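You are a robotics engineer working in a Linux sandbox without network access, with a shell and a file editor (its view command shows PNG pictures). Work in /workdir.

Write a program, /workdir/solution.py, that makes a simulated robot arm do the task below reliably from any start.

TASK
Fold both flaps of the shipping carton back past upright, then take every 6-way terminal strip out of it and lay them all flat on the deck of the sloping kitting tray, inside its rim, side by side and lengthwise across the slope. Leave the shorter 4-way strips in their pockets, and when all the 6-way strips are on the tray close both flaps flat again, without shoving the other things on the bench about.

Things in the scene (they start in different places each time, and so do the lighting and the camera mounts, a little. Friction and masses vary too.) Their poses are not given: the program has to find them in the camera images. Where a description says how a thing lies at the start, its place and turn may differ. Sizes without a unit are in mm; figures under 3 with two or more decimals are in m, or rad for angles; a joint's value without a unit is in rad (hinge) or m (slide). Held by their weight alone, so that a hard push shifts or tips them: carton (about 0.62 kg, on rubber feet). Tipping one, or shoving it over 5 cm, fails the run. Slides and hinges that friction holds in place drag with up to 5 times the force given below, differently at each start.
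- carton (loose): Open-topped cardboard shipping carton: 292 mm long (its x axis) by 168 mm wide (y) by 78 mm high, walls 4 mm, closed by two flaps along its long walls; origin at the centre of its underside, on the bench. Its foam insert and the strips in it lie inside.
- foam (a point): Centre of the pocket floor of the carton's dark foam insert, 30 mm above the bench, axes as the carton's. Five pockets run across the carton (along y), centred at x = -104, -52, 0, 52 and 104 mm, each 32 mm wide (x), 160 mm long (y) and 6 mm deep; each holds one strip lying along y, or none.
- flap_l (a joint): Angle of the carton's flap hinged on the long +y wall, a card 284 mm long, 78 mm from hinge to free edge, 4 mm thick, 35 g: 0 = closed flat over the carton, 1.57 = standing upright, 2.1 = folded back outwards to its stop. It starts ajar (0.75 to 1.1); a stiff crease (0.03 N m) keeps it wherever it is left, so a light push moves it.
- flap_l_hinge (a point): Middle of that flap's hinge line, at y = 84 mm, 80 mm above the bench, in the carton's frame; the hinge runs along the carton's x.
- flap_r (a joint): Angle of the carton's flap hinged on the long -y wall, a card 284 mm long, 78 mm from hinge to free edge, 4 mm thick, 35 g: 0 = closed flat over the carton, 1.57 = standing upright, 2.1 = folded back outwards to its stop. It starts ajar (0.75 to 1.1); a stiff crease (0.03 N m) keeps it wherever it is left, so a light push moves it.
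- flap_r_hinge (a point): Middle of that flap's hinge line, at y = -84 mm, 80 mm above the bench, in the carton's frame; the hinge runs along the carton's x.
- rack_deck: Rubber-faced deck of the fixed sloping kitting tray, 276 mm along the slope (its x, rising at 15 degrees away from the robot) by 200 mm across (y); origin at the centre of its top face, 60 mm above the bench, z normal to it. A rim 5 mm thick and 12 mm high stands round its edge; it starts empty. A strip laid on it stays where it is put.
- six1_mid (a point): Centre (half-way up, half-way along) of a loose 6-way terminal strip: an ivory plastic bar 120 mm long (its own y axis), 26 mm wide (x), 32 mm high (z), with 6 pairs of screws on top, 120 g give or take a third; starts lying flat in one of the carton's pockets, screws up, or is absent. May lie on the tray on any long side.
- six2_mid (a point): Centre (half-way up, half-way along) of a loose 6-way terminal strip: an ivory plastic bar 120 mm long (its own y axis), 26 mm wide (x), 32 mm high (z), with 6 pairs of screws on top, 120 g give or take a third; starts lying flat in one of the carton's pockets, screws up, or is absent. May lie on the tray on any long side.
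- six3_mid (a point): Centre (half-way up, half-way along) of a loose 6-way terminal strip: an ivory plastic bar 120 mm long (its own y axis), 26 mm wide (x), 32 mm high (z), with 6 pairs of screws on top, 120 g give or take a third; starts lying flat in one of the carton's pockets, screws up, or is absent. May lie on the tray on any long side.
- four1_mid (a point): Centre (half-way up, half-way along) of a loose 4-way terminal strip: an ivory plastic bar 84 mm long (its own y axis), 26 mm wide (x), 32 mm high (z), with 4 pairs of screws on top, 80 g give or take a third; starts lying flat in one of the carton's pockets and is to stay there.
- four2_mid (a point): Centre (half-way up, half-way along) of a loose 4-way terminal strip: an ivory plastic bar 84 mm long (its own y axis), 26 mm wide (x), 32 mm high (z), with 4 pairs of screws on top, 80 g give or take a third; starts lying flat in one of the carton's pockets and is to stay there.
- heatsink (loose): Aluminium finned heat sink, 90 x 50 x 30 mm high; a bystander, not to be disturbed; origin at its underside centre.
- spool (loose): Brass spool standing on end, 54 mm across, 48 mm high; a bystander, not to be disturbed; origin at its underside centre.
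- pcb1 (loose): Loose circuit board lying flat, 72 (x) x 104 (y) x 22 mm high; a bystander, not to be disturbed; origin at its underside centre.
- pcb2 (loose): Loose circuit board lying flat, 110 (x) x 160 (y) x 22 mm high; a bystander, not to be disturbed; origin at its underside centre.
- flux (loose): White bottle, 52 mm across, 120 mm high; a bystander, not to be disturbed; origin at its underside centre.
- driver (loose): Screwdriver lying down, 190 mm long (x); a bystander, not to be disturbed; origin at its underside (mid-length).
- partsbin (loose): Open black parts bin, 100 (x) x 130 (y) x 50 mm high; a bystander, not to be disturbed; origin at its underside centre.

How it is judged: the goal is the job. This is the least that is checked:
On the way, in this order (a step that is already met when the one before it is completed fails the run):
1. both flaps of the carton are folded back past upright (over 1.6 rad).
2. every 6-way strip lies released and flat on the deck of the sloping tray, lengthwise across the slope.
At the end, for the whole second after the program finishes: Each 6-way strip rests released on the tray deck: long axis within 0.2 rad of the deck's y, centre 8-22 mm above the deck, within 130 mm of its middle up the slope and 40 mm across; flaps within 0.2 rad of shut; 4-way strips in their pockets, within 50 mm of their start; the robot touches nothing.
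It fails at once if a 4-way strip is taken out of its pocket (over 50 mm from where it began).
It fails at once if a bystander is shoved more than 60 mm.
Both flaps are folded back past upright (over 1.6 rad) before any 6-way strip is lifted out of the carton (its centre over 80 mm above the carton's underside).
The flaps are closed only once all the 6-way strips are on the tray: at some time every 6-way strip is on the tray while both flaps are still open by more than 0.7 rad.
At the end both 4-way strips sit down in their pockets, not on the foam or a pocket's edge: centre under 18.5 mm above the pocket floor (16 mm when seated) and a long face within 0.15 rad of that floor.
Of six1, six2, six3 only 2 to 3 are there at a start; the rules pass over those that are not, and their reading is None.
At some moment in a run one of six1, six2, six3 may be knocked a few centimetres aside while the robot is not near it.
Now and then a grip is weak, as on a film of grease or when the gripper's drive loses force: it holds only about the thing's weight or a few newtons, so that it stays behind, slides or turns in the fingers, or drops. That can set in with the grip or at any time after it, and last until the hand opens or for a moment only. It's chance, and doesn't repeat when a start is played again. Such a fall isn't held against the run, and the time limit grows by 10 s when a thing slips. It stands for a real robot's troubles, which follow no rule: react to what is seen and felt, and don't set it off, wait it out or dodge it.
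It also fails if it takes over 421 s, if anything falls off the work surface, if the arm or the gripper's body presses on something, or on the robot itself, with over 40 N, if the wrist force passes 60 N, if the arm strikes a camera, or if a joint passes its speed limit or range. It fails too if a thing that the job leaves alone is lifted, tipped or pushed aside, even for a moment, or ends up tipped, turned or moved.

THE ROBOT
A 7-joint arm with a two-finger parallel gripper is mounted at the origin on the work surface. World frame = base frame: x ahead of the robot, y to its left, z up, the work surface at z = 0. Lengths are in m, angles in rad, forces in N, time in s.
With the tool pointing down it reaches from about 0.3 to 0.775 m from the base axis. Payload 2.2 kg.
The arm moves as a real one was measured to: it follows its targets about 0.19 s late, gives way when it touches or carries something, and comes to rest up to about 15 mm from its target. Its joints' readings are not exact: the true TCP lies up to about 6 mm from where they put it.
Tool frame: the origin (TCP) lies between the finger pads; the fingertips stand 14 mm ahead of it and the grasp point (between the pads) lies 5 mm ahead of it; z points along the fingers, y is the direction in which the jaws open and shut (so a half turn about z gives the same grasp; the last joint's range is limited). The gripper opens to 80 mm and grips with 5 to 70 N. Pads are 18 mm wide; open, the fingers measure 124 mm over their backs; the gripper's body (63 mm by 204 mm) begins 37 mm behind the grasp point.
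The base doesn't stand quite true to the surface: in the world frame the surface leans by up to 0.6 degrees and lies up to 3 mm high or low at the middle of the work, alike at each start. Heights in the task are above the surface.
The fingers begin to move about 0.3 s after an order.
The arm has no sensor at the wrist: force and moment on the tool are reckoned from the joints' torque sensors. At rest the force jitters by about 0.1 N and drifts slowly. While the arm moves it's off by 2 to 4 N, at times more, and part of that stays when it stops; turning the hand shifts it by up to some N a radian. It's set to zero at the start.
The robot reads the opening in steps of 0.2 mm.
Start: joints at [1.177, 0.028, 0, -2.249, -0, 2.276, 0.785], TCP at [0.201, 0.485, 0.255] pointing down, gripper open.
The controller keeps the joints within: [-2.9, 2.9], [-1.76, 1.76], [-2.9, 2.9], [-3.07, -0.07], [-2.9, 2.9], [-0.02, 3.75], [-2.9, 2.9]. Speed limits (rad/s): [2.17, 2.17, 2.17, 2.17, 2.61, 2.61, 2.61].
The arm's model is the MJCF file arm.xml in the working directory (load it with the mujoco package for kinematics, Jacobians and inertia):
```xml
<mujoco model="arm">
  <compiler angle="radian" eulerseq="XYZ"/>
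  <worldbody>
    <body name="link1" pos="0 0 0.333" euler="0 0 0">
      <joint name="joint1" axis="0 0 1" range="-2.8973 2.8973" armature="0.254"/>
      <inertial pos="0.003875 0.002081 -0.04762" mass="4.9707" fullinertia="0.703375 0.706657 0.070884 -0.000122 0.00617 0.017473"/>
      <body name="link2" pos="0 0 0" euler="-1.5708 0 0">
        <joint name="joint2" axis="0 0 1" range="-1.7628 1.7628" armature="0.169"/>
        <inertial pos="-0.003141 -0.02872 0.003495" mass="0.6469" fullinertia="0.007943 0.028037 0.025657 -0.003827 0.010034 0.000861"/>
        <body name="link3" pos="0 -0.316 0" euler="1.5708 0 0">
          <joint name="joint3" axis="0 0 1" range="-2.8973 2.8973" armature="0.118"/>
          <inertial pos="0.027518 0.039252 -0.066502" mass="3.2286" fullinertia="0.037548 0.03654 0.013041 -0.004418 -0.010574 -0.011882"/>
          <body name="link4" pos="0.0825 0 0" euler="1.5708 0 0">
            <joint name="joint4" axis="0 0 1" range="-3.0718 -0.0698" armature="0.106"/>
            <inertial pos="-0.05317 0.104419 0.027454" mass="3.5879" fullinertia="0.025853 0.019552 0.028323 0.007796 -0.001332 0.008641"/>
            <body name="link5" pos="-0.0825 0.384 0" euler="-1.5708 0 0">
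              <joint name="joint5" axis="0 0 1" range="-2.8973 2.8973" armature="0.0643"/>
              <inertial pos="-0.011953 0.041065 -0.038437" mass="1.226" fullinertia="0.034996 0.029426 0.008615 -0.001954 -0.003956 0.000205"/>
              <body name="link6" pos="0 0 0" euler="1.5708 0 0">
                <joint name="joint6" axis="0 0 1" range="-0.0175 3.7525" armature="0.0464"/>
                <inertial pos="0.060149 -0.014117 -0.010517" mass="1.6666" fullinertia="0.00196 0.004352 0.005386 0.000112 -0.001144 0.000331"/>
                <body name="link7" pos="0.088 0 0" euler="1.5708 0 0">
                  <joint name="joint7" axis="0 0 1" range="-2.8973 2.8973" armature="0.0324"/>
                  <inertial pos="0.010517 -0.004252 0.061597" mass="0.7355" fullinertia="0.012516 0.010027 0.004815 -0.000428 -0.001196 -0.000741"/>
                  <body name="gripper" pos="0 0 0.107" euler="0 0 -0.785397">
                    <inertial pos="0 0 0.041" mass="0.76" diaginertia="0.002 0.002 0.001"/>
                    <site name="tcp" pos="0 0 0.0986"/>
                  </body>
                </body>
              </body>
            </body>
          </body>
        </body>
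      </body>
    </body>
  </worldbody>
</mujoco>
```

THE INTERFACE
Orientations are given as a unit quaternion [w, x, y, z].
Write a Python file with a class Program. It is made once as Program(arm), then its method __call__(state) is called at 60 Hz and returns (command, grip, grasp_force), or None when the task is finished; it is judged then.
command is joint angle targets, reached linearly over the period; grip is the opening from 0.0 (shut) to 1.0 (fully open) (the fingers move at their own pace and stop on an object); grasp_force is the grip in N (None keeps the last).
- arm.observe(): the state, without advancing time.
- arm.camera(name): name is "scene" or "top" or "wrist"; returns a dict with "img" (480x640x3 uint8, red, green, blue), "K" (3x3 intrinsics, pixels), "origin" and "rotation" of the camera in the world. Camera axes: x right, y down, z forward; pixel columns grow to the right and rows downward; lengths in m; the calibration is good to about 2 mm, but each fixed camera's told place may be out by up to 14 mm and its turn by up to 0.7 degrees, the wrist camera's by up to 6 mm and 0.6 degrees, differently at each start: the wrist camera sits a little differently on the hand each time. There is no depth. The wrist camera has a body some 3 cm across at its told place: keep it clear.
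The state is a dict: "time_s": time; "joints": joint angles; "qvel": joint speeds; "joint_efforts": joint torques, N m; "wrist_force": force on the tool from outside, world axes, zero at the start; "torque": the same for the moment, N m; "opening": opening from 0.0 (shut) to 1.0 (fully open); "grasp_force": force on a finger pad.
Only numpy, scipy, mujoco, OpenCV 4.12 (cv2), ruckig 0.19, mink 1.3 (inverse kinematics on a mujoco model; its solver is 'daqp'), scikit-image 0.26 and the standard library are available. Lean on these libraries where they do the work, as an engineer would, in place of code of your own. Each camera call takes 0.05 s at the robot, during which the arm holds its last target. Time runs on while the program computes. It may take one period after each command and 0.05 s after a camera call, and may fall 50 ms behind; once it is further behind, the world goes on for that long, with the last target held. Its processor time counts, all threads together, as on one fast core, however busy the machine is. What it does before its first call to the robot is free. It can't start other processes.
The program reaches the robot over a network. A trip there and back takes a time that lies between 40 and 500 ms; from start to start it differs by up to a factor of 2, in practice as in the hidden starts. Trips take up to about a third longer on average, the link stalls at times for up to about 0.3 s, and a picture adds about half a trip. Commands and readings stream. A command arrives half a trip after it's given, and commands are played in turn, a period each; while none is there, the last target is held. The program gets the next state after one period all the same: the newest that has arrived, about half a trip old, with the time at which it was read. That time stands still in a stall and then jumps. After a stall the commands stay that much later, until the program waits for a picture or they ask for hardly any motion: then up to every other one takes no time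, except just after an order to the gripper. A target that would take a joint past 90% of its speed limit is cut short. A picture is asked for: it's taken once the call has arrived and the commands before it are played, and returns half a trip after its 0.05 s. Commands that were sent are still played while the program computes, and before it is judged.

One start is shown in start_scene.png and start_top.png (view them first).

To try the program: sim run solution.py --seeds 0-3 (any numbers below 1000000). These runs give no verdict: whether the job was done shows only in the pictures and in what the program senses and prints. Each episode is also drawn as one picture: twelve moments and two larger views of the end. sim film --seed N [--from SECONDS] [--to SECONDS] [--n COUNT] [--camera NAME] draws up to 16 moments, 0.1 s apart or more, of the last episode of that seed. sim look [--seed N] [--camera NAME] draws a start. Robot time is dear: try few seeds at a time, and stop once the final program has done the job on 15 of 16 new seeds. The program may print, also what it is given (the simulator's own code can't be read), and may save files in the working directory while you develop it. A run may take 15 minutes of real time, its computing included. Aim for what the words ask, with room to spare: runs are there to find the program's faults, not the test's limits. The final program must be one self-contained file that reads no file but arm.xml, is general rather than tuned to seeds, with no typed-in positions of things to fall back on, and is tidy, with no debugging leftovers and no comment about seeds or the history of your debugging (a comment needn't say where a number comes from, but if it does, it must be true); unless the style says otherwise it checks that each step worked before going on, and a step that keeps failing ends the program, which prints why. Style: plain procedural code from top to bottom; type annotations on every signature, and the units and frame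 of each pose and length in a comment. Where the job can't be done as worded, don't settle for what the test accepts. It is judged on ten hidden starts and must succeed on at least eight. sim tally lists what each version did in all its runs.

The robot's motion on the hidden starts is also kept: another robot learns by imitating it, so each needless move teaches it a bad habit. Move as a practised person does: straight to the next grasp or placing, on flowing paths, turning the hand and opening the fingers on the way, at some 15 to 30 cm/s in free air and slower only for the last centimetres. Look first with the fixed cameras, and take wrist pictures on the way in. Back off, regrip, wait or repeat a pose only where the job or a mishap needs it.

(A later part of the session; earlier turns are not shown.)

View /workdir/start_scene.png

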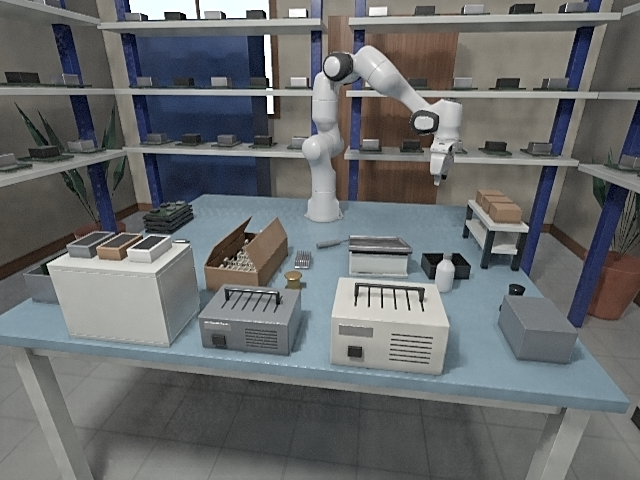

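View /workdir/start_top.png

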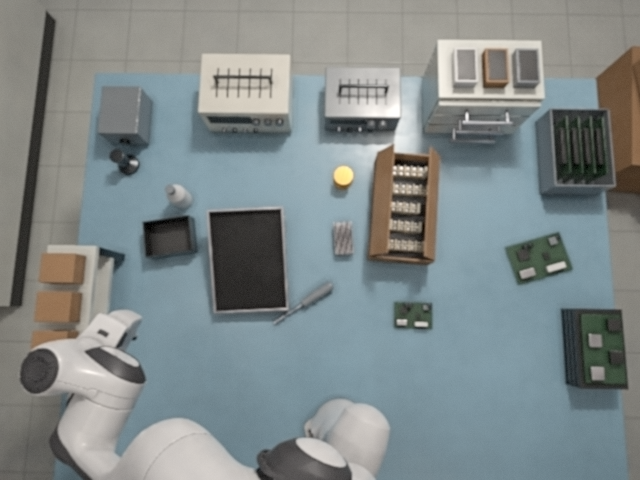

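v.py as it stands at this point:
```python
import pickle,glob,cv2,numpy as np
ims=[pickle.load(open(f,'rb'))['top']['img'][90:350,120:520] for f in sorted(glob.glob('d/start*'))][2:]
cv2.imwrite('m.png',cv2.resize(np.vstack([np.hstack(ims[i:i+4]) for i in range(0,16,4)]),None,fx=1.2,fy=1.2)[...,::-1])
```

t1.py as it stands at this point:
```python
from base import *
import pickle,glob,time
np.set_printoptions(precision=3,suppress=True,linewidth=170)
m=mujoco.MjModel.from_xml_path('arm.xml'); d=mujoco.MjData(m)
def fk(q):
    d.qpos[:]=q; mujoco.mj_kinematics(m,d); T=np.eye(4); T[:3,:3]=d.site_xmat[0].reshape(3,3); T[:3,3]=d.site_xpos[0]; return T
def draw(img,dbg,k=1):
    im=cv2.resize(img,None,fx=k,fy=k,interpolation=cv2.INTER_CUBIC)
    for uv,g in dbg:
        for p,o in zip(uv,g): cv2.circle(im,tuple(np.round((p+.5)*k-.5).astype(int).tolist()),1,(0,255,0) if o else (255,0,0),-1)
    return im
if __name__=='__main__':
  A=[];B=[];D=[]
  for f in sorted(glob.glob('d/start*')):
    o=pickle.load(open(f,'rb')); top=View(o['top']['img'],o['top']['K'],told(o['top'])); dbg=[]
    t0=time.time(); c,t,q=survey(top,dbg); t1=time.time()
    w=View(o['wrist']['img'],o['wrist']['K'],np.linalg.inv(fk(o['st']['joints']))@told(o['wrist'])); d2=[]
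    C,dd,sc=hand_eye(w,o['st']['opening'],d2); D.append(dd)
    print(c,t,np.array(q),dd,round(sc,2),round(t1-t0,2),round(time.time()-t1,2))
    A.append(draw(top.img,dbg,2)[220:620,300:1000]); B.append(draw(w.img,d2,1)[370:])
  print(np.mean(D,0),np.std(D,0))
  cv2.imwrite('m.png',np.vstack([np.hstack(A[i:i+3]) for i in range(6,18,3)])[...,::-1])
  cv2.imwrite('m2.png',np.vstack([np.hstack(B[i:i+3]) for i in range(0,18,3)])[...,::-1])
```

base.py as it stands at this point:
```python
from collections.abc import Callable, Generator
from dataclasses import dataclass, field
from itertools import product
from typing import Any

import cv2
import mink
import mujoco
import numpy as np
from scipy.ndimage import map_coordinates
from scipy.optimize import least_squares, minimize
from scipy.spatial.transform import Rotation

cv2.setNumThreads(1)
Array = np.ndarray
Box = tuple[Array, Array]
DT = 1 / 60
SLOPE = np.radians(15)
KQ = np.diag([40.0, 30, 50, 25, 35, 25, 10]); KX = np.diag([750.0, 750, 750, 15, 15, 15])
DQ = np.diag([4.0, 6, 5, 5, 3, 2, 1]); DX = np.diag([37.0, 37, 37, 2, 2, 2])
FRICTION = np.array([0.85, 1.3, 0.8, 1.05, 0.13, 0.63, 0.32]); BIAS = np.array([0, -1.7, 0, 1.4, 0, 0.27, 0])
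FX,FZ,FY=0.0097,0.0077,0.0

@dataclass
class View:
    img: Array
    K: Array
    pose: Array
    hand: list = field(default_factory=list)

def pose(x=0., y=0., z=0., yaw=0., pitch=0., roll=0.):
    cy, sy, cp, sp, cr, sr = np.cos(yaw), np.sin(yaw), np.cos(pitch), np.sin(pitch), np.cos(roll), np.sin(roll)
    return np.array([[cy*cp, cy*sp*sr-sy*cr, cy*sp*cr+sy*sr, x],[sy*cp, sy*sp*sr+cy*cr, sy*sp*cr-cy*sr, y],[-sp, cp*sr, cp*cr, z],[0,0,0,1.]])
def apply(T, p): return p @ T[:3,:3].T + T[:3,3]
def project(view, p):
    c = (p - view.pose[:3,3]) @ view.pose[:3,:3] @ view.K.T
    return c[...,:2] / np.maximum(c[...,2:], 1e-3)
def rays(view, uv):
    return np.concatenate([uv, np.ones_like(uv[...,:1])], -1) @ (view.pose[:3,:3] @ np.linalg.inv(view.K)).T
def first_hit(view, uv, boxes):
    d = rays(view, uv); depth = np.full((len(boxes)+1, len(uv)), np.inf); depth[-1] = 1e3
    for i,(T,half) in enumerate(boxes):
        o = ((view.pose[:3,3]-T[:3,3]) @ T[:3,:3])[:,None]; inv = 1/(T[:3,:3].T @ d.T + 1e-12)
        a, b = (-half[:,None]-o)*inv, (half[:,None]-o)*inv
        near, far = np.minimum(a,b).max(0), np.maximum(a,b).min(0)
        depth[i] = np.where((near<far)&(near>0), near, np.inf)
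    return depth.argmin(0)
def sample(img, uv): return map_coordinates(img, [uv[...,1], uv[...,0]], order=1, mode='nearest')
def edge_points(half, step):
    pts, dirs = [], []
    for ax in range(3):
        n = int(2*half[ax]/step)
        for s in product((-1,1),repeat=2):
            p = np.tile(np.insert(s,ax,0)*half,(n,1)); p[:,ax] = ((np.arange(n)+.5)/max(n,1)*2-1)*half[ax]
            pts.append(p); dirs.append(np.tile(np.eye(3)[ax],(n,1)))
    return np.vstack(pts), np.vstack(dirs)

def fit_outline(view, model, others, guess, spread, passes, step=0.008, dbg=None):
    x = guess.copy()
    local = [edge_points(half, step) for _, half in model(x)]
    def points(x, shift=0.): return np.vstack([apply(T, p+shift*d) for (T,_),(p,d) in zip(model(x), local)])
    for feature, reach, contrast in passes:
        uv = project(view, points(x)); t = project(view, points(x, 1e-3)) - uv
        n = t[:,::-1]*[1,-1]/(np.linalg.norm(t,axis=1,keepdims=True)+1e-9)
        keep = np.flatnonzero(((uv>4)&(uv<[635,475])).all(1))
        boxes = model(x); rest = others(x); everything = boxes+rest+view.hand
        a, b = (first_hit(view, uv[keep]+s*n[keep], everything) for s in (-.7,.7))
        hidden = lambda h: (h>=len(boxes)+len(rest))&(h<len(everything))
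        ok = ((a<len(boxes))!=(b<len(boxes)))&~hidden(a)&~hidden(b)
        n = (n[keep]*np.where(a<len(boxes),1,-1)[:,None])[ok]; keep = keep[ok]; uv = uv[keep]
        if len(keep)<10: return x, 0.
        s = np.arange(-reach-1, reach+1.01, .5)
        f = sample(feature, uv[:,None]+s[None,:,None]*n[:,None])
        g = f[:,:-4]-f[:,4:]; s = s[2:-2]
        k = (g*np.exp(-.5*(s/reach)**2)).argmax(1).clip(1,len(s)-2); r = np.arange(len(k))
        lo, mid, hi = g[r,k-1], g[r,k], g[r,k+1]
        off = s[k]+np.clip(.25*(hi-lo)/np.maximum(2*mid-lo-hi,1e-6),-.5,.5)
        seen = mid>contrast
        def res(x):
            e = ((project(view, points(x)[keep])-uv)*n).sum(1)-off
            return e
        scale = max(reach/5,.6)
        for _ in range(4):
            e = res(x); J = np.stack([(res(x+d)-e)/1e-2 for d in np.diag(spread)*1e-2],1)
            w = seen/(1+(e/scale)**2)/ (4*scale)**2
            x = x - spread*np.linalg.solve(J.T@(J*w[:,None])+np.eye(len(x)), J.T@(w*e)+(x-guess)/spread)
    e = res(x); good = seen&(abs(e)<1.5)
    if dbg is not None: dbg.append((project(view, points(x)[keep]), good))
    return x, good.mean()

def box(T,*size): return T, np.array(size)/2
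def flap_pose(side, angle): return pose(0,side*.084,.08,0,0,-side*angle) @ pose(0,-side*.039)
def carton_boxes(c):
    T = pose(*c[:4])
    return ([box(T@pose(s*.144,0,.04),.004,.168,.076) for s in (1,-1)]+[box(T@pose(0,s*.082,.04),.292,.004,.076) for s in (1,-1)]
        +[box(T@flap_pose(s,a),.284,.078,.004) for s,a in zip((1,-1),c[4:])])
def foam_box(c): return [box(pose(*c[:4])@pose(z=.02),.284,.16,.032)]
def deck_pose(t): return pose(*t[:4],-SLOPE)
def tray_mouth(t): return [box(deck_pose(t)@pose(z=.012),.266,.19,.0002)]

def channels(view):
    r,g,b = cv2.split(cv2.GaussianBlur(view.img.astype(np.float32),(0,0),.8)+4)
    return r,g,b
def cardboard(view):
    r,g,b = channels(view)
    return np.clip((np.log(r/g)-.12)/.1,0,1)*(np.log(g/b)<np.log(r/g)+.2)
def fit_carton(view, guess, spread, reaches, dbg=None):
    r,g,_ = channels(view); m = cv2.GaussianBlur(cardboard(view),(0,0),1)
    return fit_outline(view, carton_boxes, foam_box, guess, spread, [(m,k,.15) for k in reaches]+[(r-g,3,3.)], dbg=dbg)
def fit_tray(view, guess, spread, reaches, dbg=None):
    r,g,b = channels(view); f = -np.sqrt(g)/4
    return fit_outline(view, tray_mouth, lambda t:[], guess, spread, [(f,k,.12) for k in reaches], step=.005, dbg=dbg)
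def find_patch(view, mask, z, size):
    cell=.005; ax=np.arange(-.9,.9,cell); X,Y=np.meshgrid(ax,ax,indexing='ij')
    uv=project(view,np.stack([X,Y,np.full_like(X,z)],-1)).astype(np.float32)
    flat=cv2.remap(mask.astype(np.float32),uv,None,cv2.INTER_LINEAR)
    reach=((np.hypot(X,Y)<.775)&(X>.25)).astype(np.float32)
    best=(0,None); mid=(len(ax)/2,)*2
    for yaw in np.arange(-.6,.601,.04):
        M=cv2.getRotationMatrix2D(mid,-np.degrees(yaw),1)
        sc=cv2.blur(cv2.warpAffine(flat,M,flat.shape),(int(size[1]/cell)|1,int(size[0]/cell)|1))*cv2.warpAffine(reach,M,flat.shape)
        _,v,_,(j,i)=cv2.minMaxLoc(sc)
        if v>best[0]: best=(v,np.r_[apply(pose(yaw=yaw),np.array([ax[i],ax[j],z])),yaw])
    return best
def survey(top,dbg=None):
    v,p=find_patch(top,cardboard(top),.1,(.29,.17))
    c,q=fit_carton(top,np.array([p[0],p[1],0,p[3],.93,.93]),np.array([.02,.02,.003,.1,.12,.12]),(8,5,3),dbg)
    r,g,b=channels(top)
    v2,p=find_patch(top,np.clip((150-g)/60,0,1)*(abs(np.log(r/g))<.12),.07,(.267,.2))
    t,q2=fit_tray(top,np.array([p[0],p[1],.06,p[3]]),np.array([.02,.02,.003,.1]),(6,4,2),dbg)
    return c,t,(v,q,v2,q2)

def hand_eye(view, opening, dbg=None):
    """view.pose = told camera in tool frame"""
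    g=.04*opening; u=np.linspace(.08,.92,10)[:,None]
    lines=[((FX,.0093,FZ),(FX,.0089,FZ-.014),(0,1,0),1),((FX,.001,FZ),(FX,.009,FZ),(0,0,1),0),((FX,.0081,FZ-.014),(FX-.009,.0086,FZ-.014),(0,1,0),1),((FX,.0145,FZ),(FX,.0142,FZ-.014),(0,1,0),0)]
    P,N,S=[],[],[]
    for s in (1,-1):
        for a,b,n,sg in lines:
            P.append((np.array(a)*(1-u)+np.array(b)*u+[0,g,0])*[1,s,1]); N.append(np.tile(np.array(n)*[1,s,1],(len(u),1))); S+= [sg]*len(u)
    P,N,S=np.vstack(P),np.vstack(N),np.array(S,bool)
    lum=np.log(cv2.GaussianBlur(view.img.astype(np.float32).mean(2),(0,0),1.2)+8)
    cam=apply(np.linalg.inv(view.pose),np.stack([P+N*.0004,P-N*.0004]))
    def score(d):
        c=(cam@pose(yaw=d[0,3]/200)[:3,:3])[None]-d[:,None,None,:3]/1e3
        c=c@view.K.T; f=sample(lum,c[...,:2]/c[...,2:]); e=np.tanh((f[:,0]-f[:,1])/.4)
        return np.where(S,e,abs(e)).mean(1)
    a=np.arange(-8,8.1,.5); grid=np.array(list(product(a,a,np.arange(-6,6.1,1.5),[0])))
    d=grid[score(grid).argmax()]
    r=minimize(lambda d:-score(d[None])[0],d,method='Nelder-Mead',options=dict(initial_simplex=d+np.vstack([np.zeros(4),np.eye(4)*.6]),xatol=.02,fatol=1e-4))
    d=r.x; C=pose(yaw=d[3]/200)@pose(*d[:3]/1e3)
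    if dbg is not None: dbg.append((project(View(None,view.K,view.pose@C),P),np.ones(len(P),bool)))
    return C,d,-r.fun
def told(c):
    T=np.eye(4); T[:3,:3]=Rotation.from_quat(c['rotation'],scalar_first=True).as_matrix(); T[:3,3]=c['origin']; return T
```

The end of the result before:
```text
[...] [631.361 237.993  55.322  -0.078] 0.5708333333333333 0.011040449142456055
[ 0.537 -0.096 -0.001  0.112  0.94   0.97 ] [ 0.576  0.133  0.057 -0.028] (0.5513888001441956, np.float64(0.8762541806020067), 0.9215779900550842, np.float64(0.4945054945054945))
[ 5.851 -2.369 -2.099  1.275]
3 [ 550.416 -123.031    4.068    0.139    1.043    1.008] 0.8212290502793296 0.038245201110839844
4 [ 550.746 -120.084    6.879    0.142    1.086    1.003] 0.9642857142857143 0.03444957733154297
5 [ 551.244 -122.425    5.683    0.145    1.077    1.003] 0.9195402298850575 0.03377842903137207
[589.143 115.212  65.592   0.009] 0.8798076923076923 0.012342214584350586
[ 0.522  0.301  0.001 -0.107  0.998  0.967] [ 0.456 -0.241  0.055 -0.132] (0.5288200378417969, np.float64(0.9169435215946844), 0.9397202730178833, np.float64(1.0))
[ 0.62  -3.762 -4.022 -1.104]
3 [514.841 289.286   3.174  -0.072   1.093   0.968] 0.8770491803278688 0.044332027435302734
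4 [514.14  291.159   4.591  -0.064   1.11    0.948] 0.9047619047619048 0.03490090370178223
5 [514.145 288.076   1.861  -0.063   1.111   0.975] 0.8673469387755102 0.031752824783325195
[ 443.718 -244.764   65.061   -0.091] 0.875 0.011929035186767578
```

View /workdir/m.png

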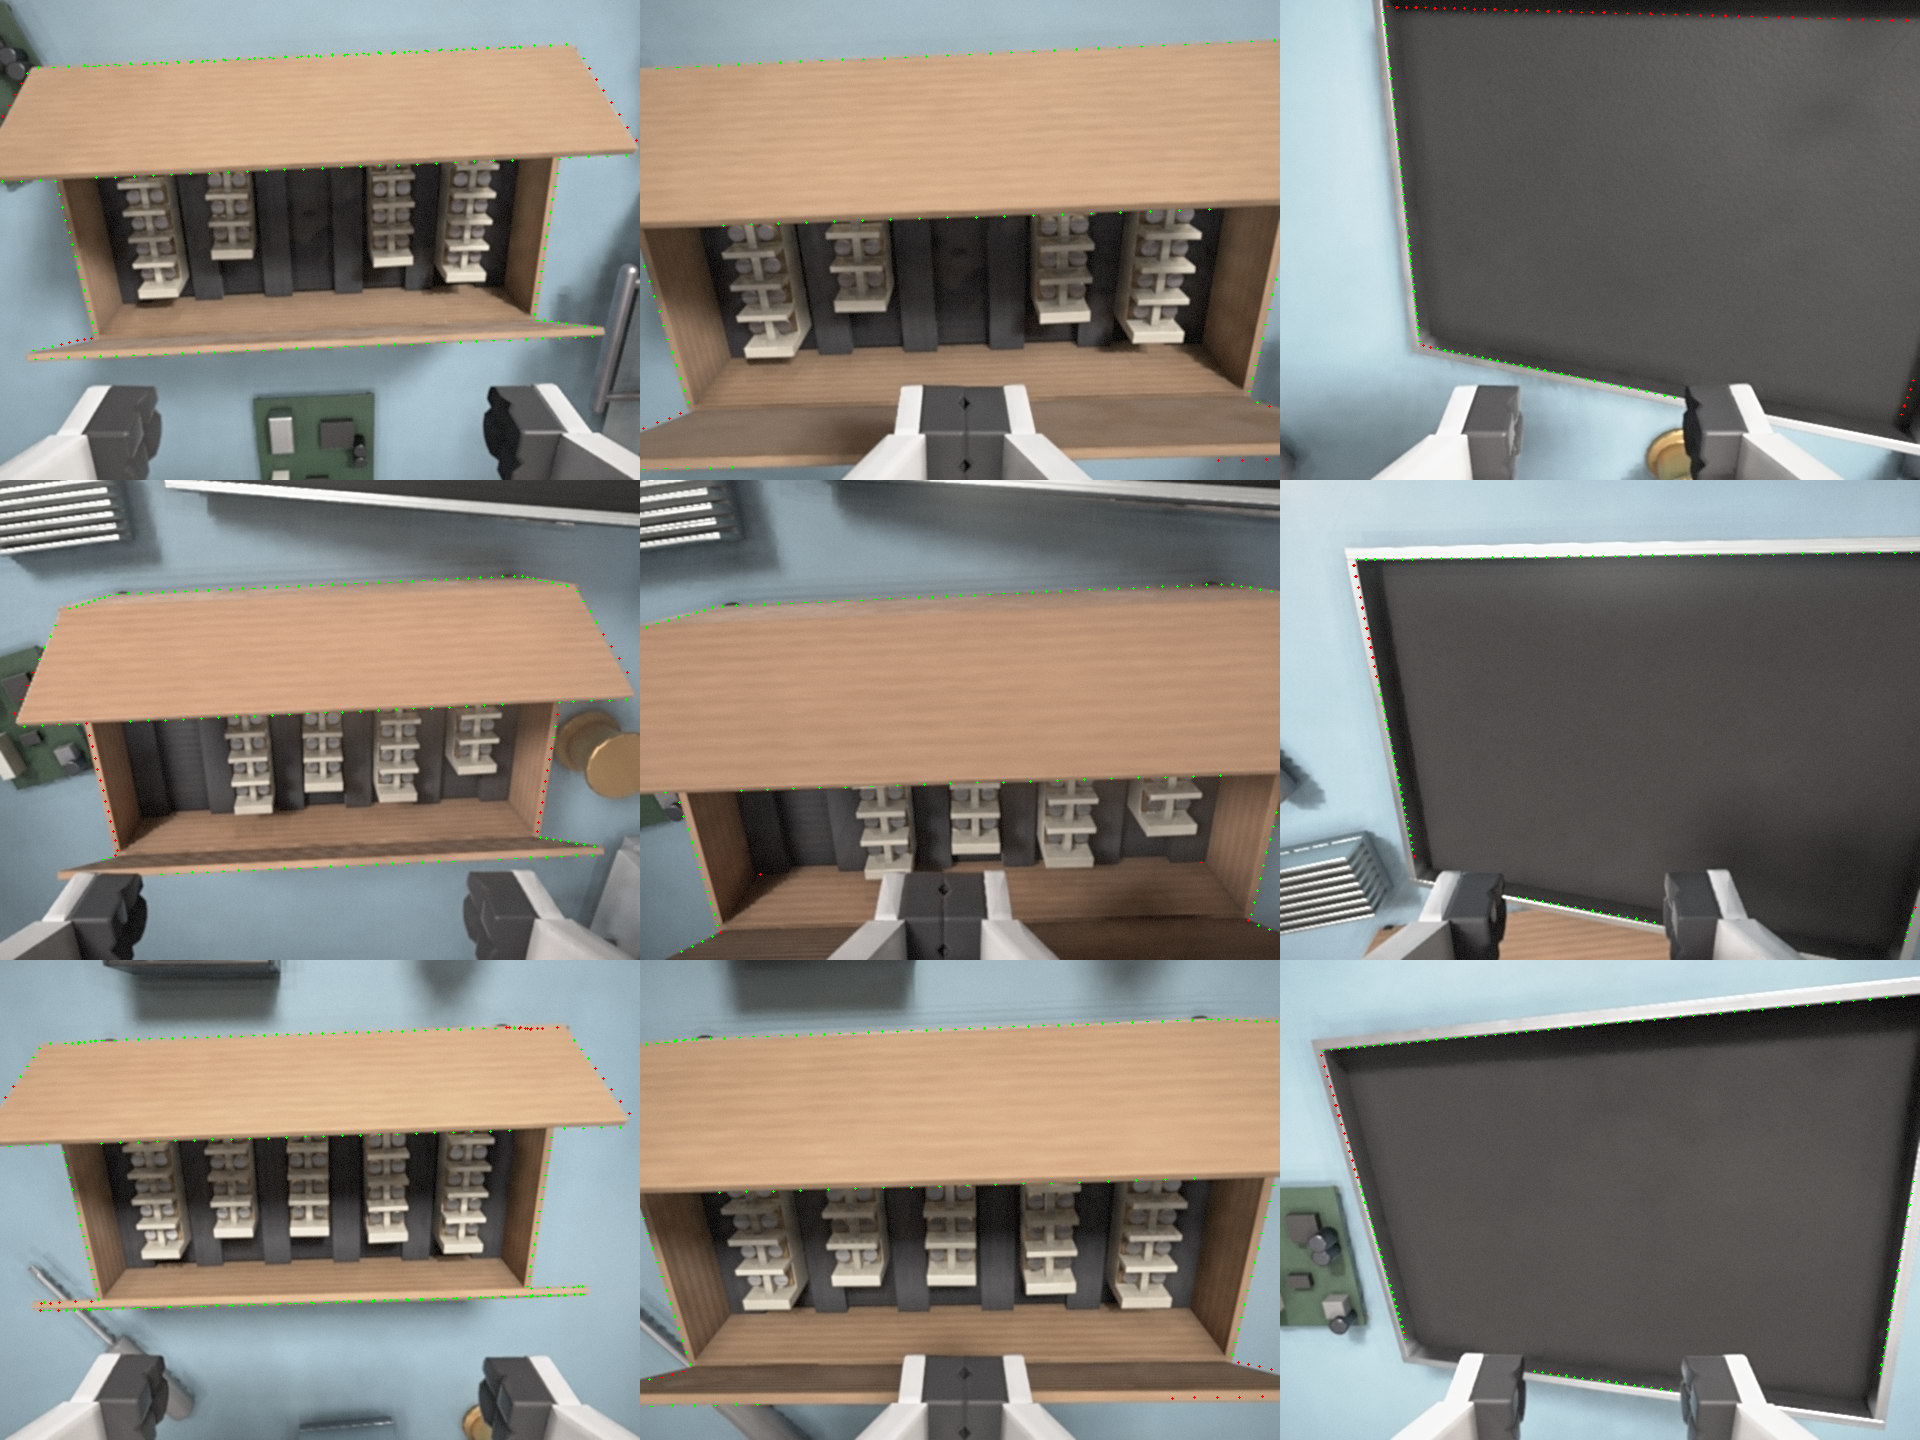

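```bash
cd /workdir; sed -i 's/(np.log(r\/g)-.12)\/.1,0,1/(np.log(r\/g)-.09)\/.08,0,1/' base.py; cp base.py ex2.py; cat >> ex2.py <<'E'
import pickle,time
np.set_printoptions(precision=3,suppress=True,linewidth=170)
def down(x,y,z,yaw): return pose(x,y,z,yaw,0,np.pi)
class Program:
    def __init__(s, arm):
        s.arm=arm; s.m=mujoco.MjModel.from_xml_path('arm.xml'); s.cfg=mink.Configuration(s.m); s.d=mujoco.MjData(s.m)
        s.task=mink.FrameTask('tcp','site',1.,.5); s.post=mink.PostureTask(s.m,[0,0,.02,0,0,0,0]); s.post.set_target(np.zeros(7))
        s.g=s.run(); s.log=[]; s.pics=[]; s.grip=1.; s.v=np.zeros(7); s.sg=np.zeros(7); s.ff=np.zeros(7); s.C=np.eye(4)
    def __call__(s, st):
        s.st=st
        c=next(s.g,None)
        if c is not None: s.log.append((st,c[0].copy(),s.cfg.q.copy()))
        return c
    def fk(s,q):
        s.d.qpos[:]=q; mujoco.mj_kinematics(s.m,s.d); T=np.eye(4); T[:3,:3]=s.d.site_xmat[0].reshape(3,3); T[:3,3]=s.d.site_xpos[0]; return T
    def cmd(s,T):
        q0=s.cfg.q; s.task.set_target(mink.SE3.from_matrix(T))
        for k in range(2): s.cfg.integrate_inplace(mink.solve_ik(s.cfg,[s.task,s.post],DT,'daqp',1e-6),DT)
        q=s.cfg.q; v=(q-q0)/DT; a=(v-s.v)/DT; s.v=v
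        s.sg=np.clip(s.sg+v*DT/.002,-1,1)
        d=s.d; d.qpos[:]=q; mujoco.mj_forward(s.m,d); J=np.zeros((6,7)); mujoco.mj_jacBody(s.m,d,J[:3],J[3:],8)
        Ma=np.zeros(7); mujoco.mj_mulM(s.m,d,Ma,a)
        tau=Ma+(DQ+J.T@DX@J)@v+BIAS+.9*FRICTION*s.sg
        s.ff+=.4*(np.linalg.solve(KQ+J.T@KX@J,tau)-s.ff)
        return q+s.ff,s.grip,40
    def move(s,way,wait=.1):
        ks=[s.T]+[w[0] for w in way]
        X=np.array([np.r_[T[:3,3],Rotation.from_matrix(T[:3,:3]@np.diag([1,-1,-1])).as_euler('ZYX')] for T in ks])
        d=np.diff(X,axis=0); t=np.r_[0,np.cumsum(np.maximum(np.linalg.norm(d[:,:3],axis=1)/[w[1] for w in way],np.linalg.norm(d[:,3:],axis=1)/1.))]
        k=np.hanning(33); k/=k.sum(); tt=np.arange(-31*DT,t[-1]+32*DT+wait,DT)
        P=np.stack([np.convolve(np.interp(tt,t,x),k,'valid') for x in X.T],1)
        for p in P: yield s.cmd(pose(*p[:5],p[5]+np.pi))
        s.T=ks[-1]
    def pic(s,n):
        c=s.arm.camera(n); c['name']=n; c['st']=s.arm.observe(); c['tick']=len(s.log); s.pics.append(c)
        v=View(c['img'],c['K'],told(c))
        if n=='wrist':
            T=s.fk(c['st']['joints']); g=c['st']['opening']*.04; 
            print('err',(T[:3,3]-s.T[:3,3])*1e3,Rotation.from_matrix(T[:3,:3]@s.T[:3,:3].T).as_rotvec(),(np.linalg.inv(T)@v.pose)[:3,3]*1e3,c['st']['wrist_force'])
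            v.pose=v.pose@s.C
            v.hand=[box(T@pose(0,k*(g+.02),-.012),.022,.044,.046) for k in (1,-1)]
        return v
    def run(s):
        s.cfg.update(s.st['joints']); s.T=s.fk(s.st['joints'])
        c,t,q=survey(s.pic('top')); w=s.pic('wrist'); w.pose=np.linalg.inv(s.T)@w.pose; s.C,dd,_=hand_eye(w,1.); print(c,t,dd)
        H=lambda x,y,z,yaw=0:pose(*c[:4])@down(x,y,z,np.pi/2+yaw)
        s.grip=.45
        yield from s.move([(H(0,.01,.29),.28)])
        c,q=fit_carton(s.pic('wrist'),c,np.array([.02,.02,.006,.04,.15,.15]),(40,20,8,4)); print(c,q)
        way=[]
        for side,a0 in ((-1,c[5]),(1,c[4])):
            def at(a):
                r=.078 if a<np.pi/2 else .06; y=.084-r*np.cos(a)-.002*np.sin(a)-.009; z=.08+r*np.sin(a)-(.018 if a<np.pi/2 else 0)
                return y,z
            y,z=at(a0)
            if not way: way.append((H(0,side*(y-.018),.2),.25))
            way.append((H(0,side*(y-.018),z+.01),.2))
            for a in np.linspace(a0,2.06,12): y,z=at(a); way.append((H(0,side*y,z+.014),.1))
            way.append((H(0,side*(y+.001),z+.014),.005))
        way+=[(H(0,.06,.19),.2),(H(0,.02,.27),.25)]
        yield from s.move(way)
        c[4:]=2.05
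        c,q=fit_carton(s.pic('wrist'),c,np.array([.005,.005,.004,.02,.2,.2]),(30,15,8,4)); print(c,q)
        for p in ((0,.0,.21),(.1,0,.21),(-.1,0,.21),(0,-.05,.36),(0,0,.36,-np.pi/2),(.03,.02,.3,-.8)):
            yield from s.move([(H(*p),.25)],.3); s.pic('wrist')
        D=lambda x,y,z:deck_pose(t)@down(x,y,z,np.pi/2)
        s.grip=0
        yield from s.move([(D(0,0,.25),.28)],.3); t,q=fit_tray(s.pic('wrist'),t,np.array([.02,.02,.008,.04]),(40,20,8,3)); print(t,q)
        yield from s.move([(D(0,0,.16),.28)],.3); t,q=fit_tray(s.pic('wrist'),t,np.array([.02,.02,.008,.04]),(40,20,8,3)); print(t,q)
        yield from s.move([(D(0,0,.035),.2),(D(0,0,.002),.015)],.8); s.pic('wrist'); print('touch',(np.linalg.inv(deck_pose(t))@s.fk(s.st['joints']))[:3,3]*1e3)
        pickle.dump((s.log,s.pics),open(f'd/ex2_{int(time.time()*1000)}.pkl','wb'))
E
sim run ex2.py --seeds 4-5;  cat > v.py <<'E'
import pickle,glob,cv2,numpy as np
rows=[]
for f in sorted(glob.glob('d/ex2*')):
    log,p=pickle.load(open(f,'rb')); rows.append(np.hstack([p[i]['img'] for i in (3,4,5)])); rows.append(np.hstack([p[i]['img'] for i in (7,8,10)]))
cv2.imwrite('m.png',np.vstack(rows)[...,::-1])
E
python v.py
```

View /workdir/m.png

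```text
seed 4: ran (31.85 s, 0.29 s of it while the program computed)
  peaks (forces smoothed over 0.04 s; joint_speed as a share of its limit): {'wrist_N': 9.03, 'joint_speed': 0.46}
  printed:
    err [ 0.004 -0.004 -0.003] [-0.  0. -0.] [ 81.577  -3.333 -78.683] [ 0.098  0.113 -0.018]
    [ 0.504  0.241 -0.001 -0.117  0.993  0.979] [ 0.58  -0.272  0.057 -0.106] [ 1.817  2.57  -6.303  1.204]
    err [ 0.394 -0.923 -0.261] [ 0.001 -0.002 -0.   ] [ 81.503  -3.401 -78.538] [3.117 0.973 0.435]
    [ 0.516  0.231  0.003 -0.072  1.132  0.941] 0.9138755980861244
    err [1.478 1.078 1.538] [ 0.003 -0.005 -0.002] [ 81.857  -2.873 -79.6  ] [ 3.219 -1.874 -0.369]
    [ 0.517  0.232  0.004 -0.069  1.902  2.105] 0.9538461538461539
    err [-0.614  0.155 -0.232] [-0.     0.    -0.001] [ 81.58   -3.337 -78.681] [2.037 0.777 0.953]
    err [ 0.393  0.076 -0.212] [ 0.001 -0.002 -0.001] [ 81.539  -3.433 -78.504] [ 3.123  0.833 -0.776]
    err [-0.34  -0.282  1.538] [ 0.001 -0.001 -0.001] [ 81.573  -3.338 -78.679] [ 4.165  1.644 -0.112]
    err [-0.536  0.206 -0.411] [ 0.    -0.001 -0.001] [ 81.549  -3.398 -78.85 ] [0.875 0.482 0.499]
    err [-0.482 -0.951 -0.824] [-0.     0.001 -0.008] [ 81.575  -3.339 -78.668] [1.112 2.569 0.071]
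    err [-0.896 -1.217  0.326] [-0.002  0.004  0.005] [ 81.551  -3.339 -78.625] [-0.164  1.787  0.919]
    err [-2.094 -0.326 -0.135] [-0.005  0.011  0.004] [ 81.58   -3.373 -78.643] [0.388 0.159 0.154]
    [ 0.588 -0.284  0.065 -0.057] 0.8159340659340659
    err [-0.415 -0.179 -0.592] [-0.004  0.009  0.003] [ 81.654  -3.547 -78.506] [ 2.088  0.427 -0.597]
    [ 0.59  -0.281  0.064 -0.056] 0.6843971631205674
    err [-2.842  0.388  9.473] [0.002 0.006 0.003] [ 81.576  -3.334 -78.683] [-4.05   1.656  6.708]
    touch [-0.313  0.224 11.894]
seed 5: ran (34.33 s, 0.27 s of it while the program computed)
  peaks (forces smoothed over 0.04 s; joint_speed as a share of its limit): {'wrist_N': 8.03, 'joint_speed': 0.42}
  printed:
    err [0.005 0.005 0.004] [ 0. -0. -0.] [ 81.559  -3.332 -78.686] [ 0.056 -0.093  0.075]
    [ 0.514 -0.161 -0.001 -0.063  0.891  0.765] [ 0.568  0.327  0.057 -0.15 ] [ 0.057  4.956 -3.408 -0.989]
    err [ 0.014  0.01  -0.58 ] [-0.    -0.002 -0.   ] [ 81.612  -3.582 -78.422] [ 0.598 -1.896  0.639]
    [ 0.518 -0.169  0.005 -0.02   0.959  0.795] 0.9074889867841409
    err [0.731 0.79  0.841] [-0.001 -0.003 -0.001] [ 81.549  -3.285 -78.717] [ 1.236 -0.53  -1.431]
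    [ 0.519 -0.168  0.005 -0.019  1.94   2.068] 0.7380952380952381
    err [-0.446  1.183 -0.847] [ 0.     0.001 -0.001] [ 81.555  -3.347 -78.682] [-0.664 -0.545  1.347]
    err [ 0.309  0.105 -0.37 ] [-0.    -0.001  0.   ] [ 81.581  -3.433 -78.544] [-0.513 -2.055 -1.316]
    err [-0.104  1.371  1.666] [-0.    -0.001 -0.001] [ 81.542  -3.302 -78.745] [ 0.734 -1.586  0.2  ]
    err [ 0.237  1.77  -0.459] [-0.    -0.    -0.001] [ 81.561  -3.352 -78.749] [-0.163 -1.466 -1.571]
    err [-0.057 -0.159 -0.357] [-0.    -0.    -0.007] [ 81.562  -3.332 -78.697] [ 4.245 -3.807  1.028]
    err [-1.051  0.404  0.455] [0.    0.001 0.006] [ 81.552  -3.33  -78.688] [ 1.816 -0.331  0.781]
    err [-2.163  0.227  0.268] [ 0.004  0.009 -0.003] [ 81.539  -3.385 -78.635] [ 0.602 -1.79  -1.205]
    [ 0.572  0.33   0.064 -0.101] 0.9807692307692307
    err [-0.479  0.463 -0.371] [ 0.004  0.007 -0.005] [ 81.459  -3.518 -78.482] [-1.662 -1.842 -0.973]
    [ 0.57   0.332  0.064 -0.097] 0.8705035971223022
    err [-2.909  0.371  9.854] [-0.002  0.004 -0.006] [ 81.561  -3.333 -78.688] [-5.968 -2.474  6.053]
    touch [-0.289  0.085 12.269]
seed 4 drawn, picture: /workdir/pics/film_23_4.png
seed 5 drawn, picture: /workdir/pics/film_23_5.png
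2 run
```

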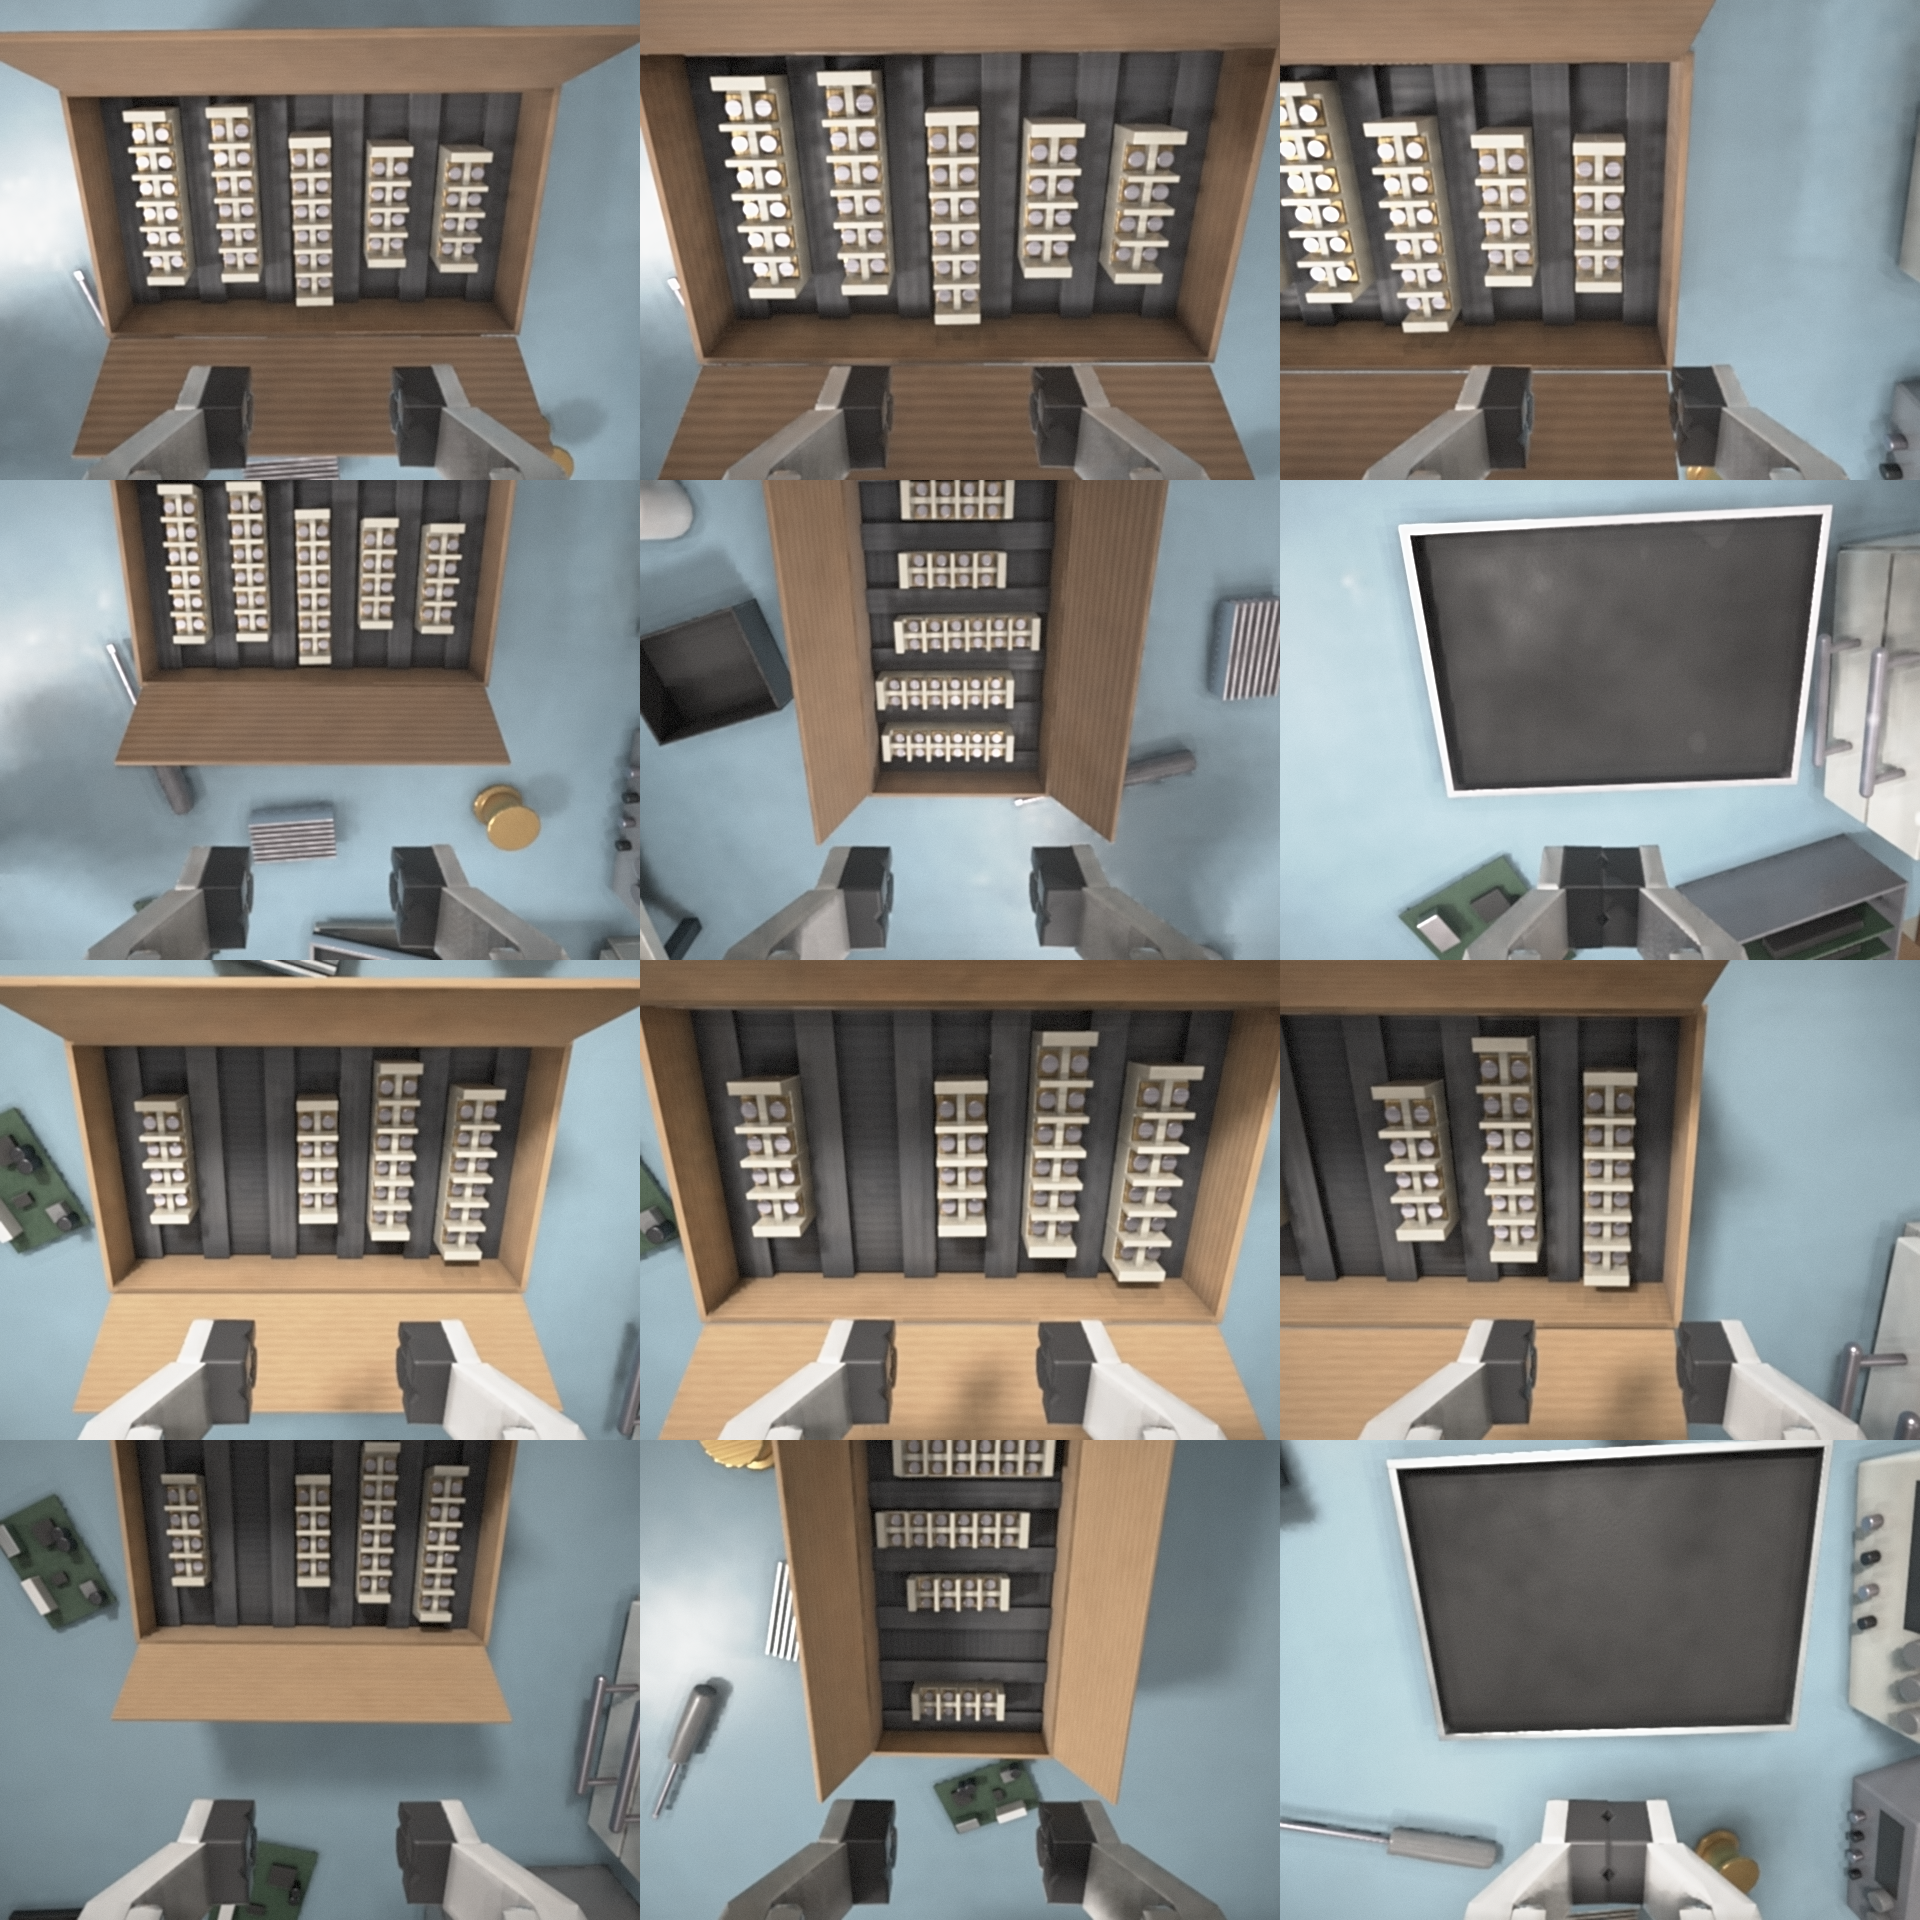

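```bash
cd /workdir; cat > t3.py <<'E'
from t1 import *
import base
def undist(img,K,k1): return cv2.undistort(img,K,np.array([k1,0,0,0]))
for k1 in (0,-.02,-.04,-.06):
 print('k1',k1)
 for f in sorted(glob.glob('d/ex2*')):
    log,p=pickle.load(open(f,'rb')); V=lambda c:View(undist(c['img'],c['K'],k1 if c['name']=='wrist' else 0),c['K'],told(c))
    c,t,q=survey(V(p[0])); 
    w=V(p[1]); w.pose=np.linalg.inv(fk(p[1]['st']['joints']))@w.pose; C,dd,sc=hand_eye(w,1.); print(dd,c,t)
    for i in range(2,12):
        v=V(p[i]); v.pose=v.pose@C; T=fk(p[i]['st']['joints']); g=p[i]['st']['opening']*.04
        v.hand=[box(T@pose(0,s*(g+.02),-.012),.022,.044,.046) for s in (1,-1)]; dbg=[]; t0=time.time()
        if i==3: c[4:]=2.
        if i<10: c,q=fit_carton(v,c,np.array([.02,.02,.01,.04,.15,.15]),(40,20,8,4),dbg); print(i,c*[1e3,1e3,1e3,1,1,1],round(q,2))
        else: t,q=fit_tray(v,t,np.array([.02,.02,.008,.04]),(40,20,8,3),dbg); print(t*[1e3,1e3,1e3,1],round(q,2))
E
OMP_NUM_THREADS=1 python t3.py
```

```text
k1 0
[ 1.821  2.578 -6.286  1.208] [ 0.504  0.241 -0.001 -0.117  0.993  0.979] [ 0.58  -0.272  0.057 -0.106]
2 [516.1   230.939   3.296  -0.072   1.131   0.941] 0.92
3 [516.785 232.255   4.103  -0.069   1.902   2.089] 0.93
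4 [515.262 233.705   4.12   -0.064   1.902   2.103] 0.84
5 [513.942 229.923   5.342  -0.065   1.948   2.137] 0.8
6 [514.895 237.835   6.09   -0.071   1.924   2.147] 0.74
7 [514.829 230.132   3.091  -0.077   1.924   2.069] 0.92
8 [517.195 229.498   3.819  -0.076   1.893   2.037] 0.97
9 [516.652 229.596   2.936  -0.073   1.909   2.082] 0.98
[ 588.333 -283.546   64.933   -0.057] 0.82
[ 589.641 -281.419   64.48    -0.056] 0.68
[ 0.064  4.954 -3.422 -0.973] [ 0.514 -0.161 -0.001 -0.063  0.891  0.765] [ 0.568  0.327  0.057 -0.15 ]
2 [ 517.993 -168.877    5.291   -0.02     0.959    0.794] 0.9
3 [ 518.588 -167.821    5.569   -0.019    1.941    2.059] 0.74
4 [ 518.347 -166.926    5.547   -0.019    1.941    2.055] 0.99
5 [ 518.117 -170.9      7.686   -0.017    1.973    2.062] 0.78
6 [ 518.873 -162.464    6.505   -0.02     1.963    2.062] 0.96
7 [ 514.014 -171.851    4.866   -0.021    1.963    1.995] 0.96
8 [ 516.6   -172.03     4.299   -0.025    1.901    2.008] 0.91
9 [ 519.277 -171.065    6.191   -0.023    1.9      1.996] 0.95
[571.716 330.499  64.186  -0.101] 0.98
[570.01  332.396  64.186  -0.097] 0.87
k1 -0.02
[ 1.732  2.608 -5.57   0.964] [ 0.504  0.241 -0.001 -0.117  0.993  0.979] [ 0.58  -0.272  0.057 -0.106]
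2 [516.367 231.269   4.177  -0.071   1.128   0.94 ] 0.95
3 [516.673 232.363   5.01   -0.067   1.902   2.073] 0.91
4 [515.046 233.906   5.501  -0.062   1.902   2.096] 0.87
5 [513.812 230.046   4.927  -0.067   1.956   2.117] 0.8
6 [514.916 237.984   6.228  -0.07    1.927   2.121] 0.74
7 [514.629 230.962   4.036  -0.076   1.927   2.075] 0.98
8 [517.741 229.067   4.697  -0.075   1.897   2.024] 0.97
9 [516.852 229.64    3.831  -0.073   1.909   2.069] 1.0
[ 588.097 -283.243   65.332   -0.055] 0.82
[ 589.51  -281.152   64.825   -0.055] 0.7
[ 0.022  5.    -2.681 -1.01 ] [ 0.514 -0.161 -0.001 -0.063  0.891  0.765] [ 0.568  0.327  0.057 -0.15 ]
2 [ 518.085 -168.621    5.883   -0.019    0.956    0.794] 0.87
3 [ 518.536 -167.731    6.301   -0.019    1.945    2.047] 0.78
4 [ 518.316 -166.351    6.733   -0.018    1.945    2.043] 0.99
5 [ 517.987 -170.751    7.556   -0.021    1.994    2.055] 0.8
6 [ 518.833 -162.197    6.163   -0.019    1.986    2.055] 0.96
7 [ 513.931 -171.262    5.552   -0.022    1.986    2.   ] 0.94
8 [ 516.421 -172.089    3.966   -0.026    1.906    2.013] 0.95
9 [ 519.513 -171.027    6.823   -0.023    1.903    1.996] 0.95
[571.638 330.803  64.798  -0.101] 0.98
[569.808 332.645  64.926  -0.098] 0.88
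k1 -0.04
[ 1.668  2.649 -4.826  0.867] [ 0.504  0.241 -0.001 -0.117  0.993  0.979] [ 0.58  -0.272  0.057 -0.106]
2 [516.791 231.698   5.288  -0.07    1.123   0.94 ] 0.92
3 [516.592 232.398   5.904  -0.067   1.903   2.056] 0.87
4 [515.098 234.074   6.496  -0.062   1.903   2.053] 0.89
5 [512.998 230.064   8.298  -0.066   1.953   2.065] 0.79
6 [515.393 238.553   8.174  -0.066   1.929   2.065] 1.0
7 [514.326 228.987   5.003  -0.075   1.929   2.024] 0.94
8 [518.94  228.44    6.496  -0.076   1.895   2.004] 0.96
9 [517.11  229.624   4.57   -0.073   1.91    2.061] 0.99
[ 588.128 -283.064   65.552   -0.054] 0.87
[ 589.343 -280.993   65.273   -0.055] 0.73
[-0.001  5.009 -1.924 -0.97 ] [ 0.514 -0.161 -0.001 -0.063  0.891  0.765] [ 0.568  0.327  0.057 -0.15 ]
2 [ 518.238 -168.235    6.586   -0.019    0.953    0.794] 0.89
3 [ 518.563 -167.709    7.031   -0.018    1.955    2.033] 0.98
4 [ 518.44  -165.405    7.835   -0.019    1.955    2.033] 1.0
5 [ 517.806 -170.66     8.223   -0.02     1.979    2.033] 0.88
6 [ 518.74  -162.039    5.585   -0.018    1.97     2.033] 0.96
7 [ 513.832 -171.772    6.423   -0.022    1.97     1.982] 1.0
8 [ 517.764 -173.117    6.203   -0.028    1.909    1.983] 0.93
9 [ 519.756 -171.046    7.619   -0.024    1.906    1.991] 0.95
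[571.561 331.182  65.631  -0.102] 0.96
[569.591 332.922  65.938  -0.099] 0.82
k1 -0.06
[ 1.668  2.67  -4.064  0.961] [ 0.504  0.241 -0.001 -0.117  0.993  0.979] [ 0.58  -0.272  0.057 -0.106]
2 [517.171 232.189   6.445  -0.071   1.12    0.938] 0.88
3 [516.576 232.506   6.82   -0.067   1.901   2.038] 0.87
4 [515.175 234.198   7.687  -0.062   1.901   2.035] 0.84
5 [512.904 230.032   8.342  -0.067   1.951   2.045] 0.72
6 [515.478 238.652   8.133  -0.066   1.918   2.045] 1.0
7 [514.448 228.942   5.896  -0.075   1.918   2.017] 0.93
8 [519.27  228.07    7.024  -0.077   1.896   1.997] 0.94
9 [517.368 229.568   5.42   -0.074   1.911   2.047] 0.96
[ 588.365 -282.979   65.668   -0.056] 0.88
[ 589.16  -280.889   66.377   -0.056] 0.73
[-0.133  5.074 -1.156 -1.296] [ 0.514 -0.161 -0.001 -0.063  0.891  0.765] [ 0.568  0.327  0.057 -0.15 ]
2 [ 518.08  -167.697    7.436   -0.018    0.946    0.795] 0.87
3 [ 518.364 -167.694    7.956   -0.017    1.964    2.016] 0.98
4 [ 518.299 -164.754    9.03    -0.015    1.964    2.016] 0.97
5 [ 518.089 -170.584    5.545   -0.023    2.004    2.016] 0.87
6 [ 518.117 -161.63     2.812   -0.017    1.994    2.016] 0.96
7 [ 513.563 -171.701    7.414   -0.02     1.994    1.974] 0.98
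8 [ 516.903 -172.776    4.735   -0.028    1.916    2.001] 0.98
9 [ 519.785 -170.982    8.235   -0.022    1.908    1.989] 0.95
[571.365 331.548  66.291  -0.102] 0.94
[569.194 332.937  66.883  -0.099] 0.76
```

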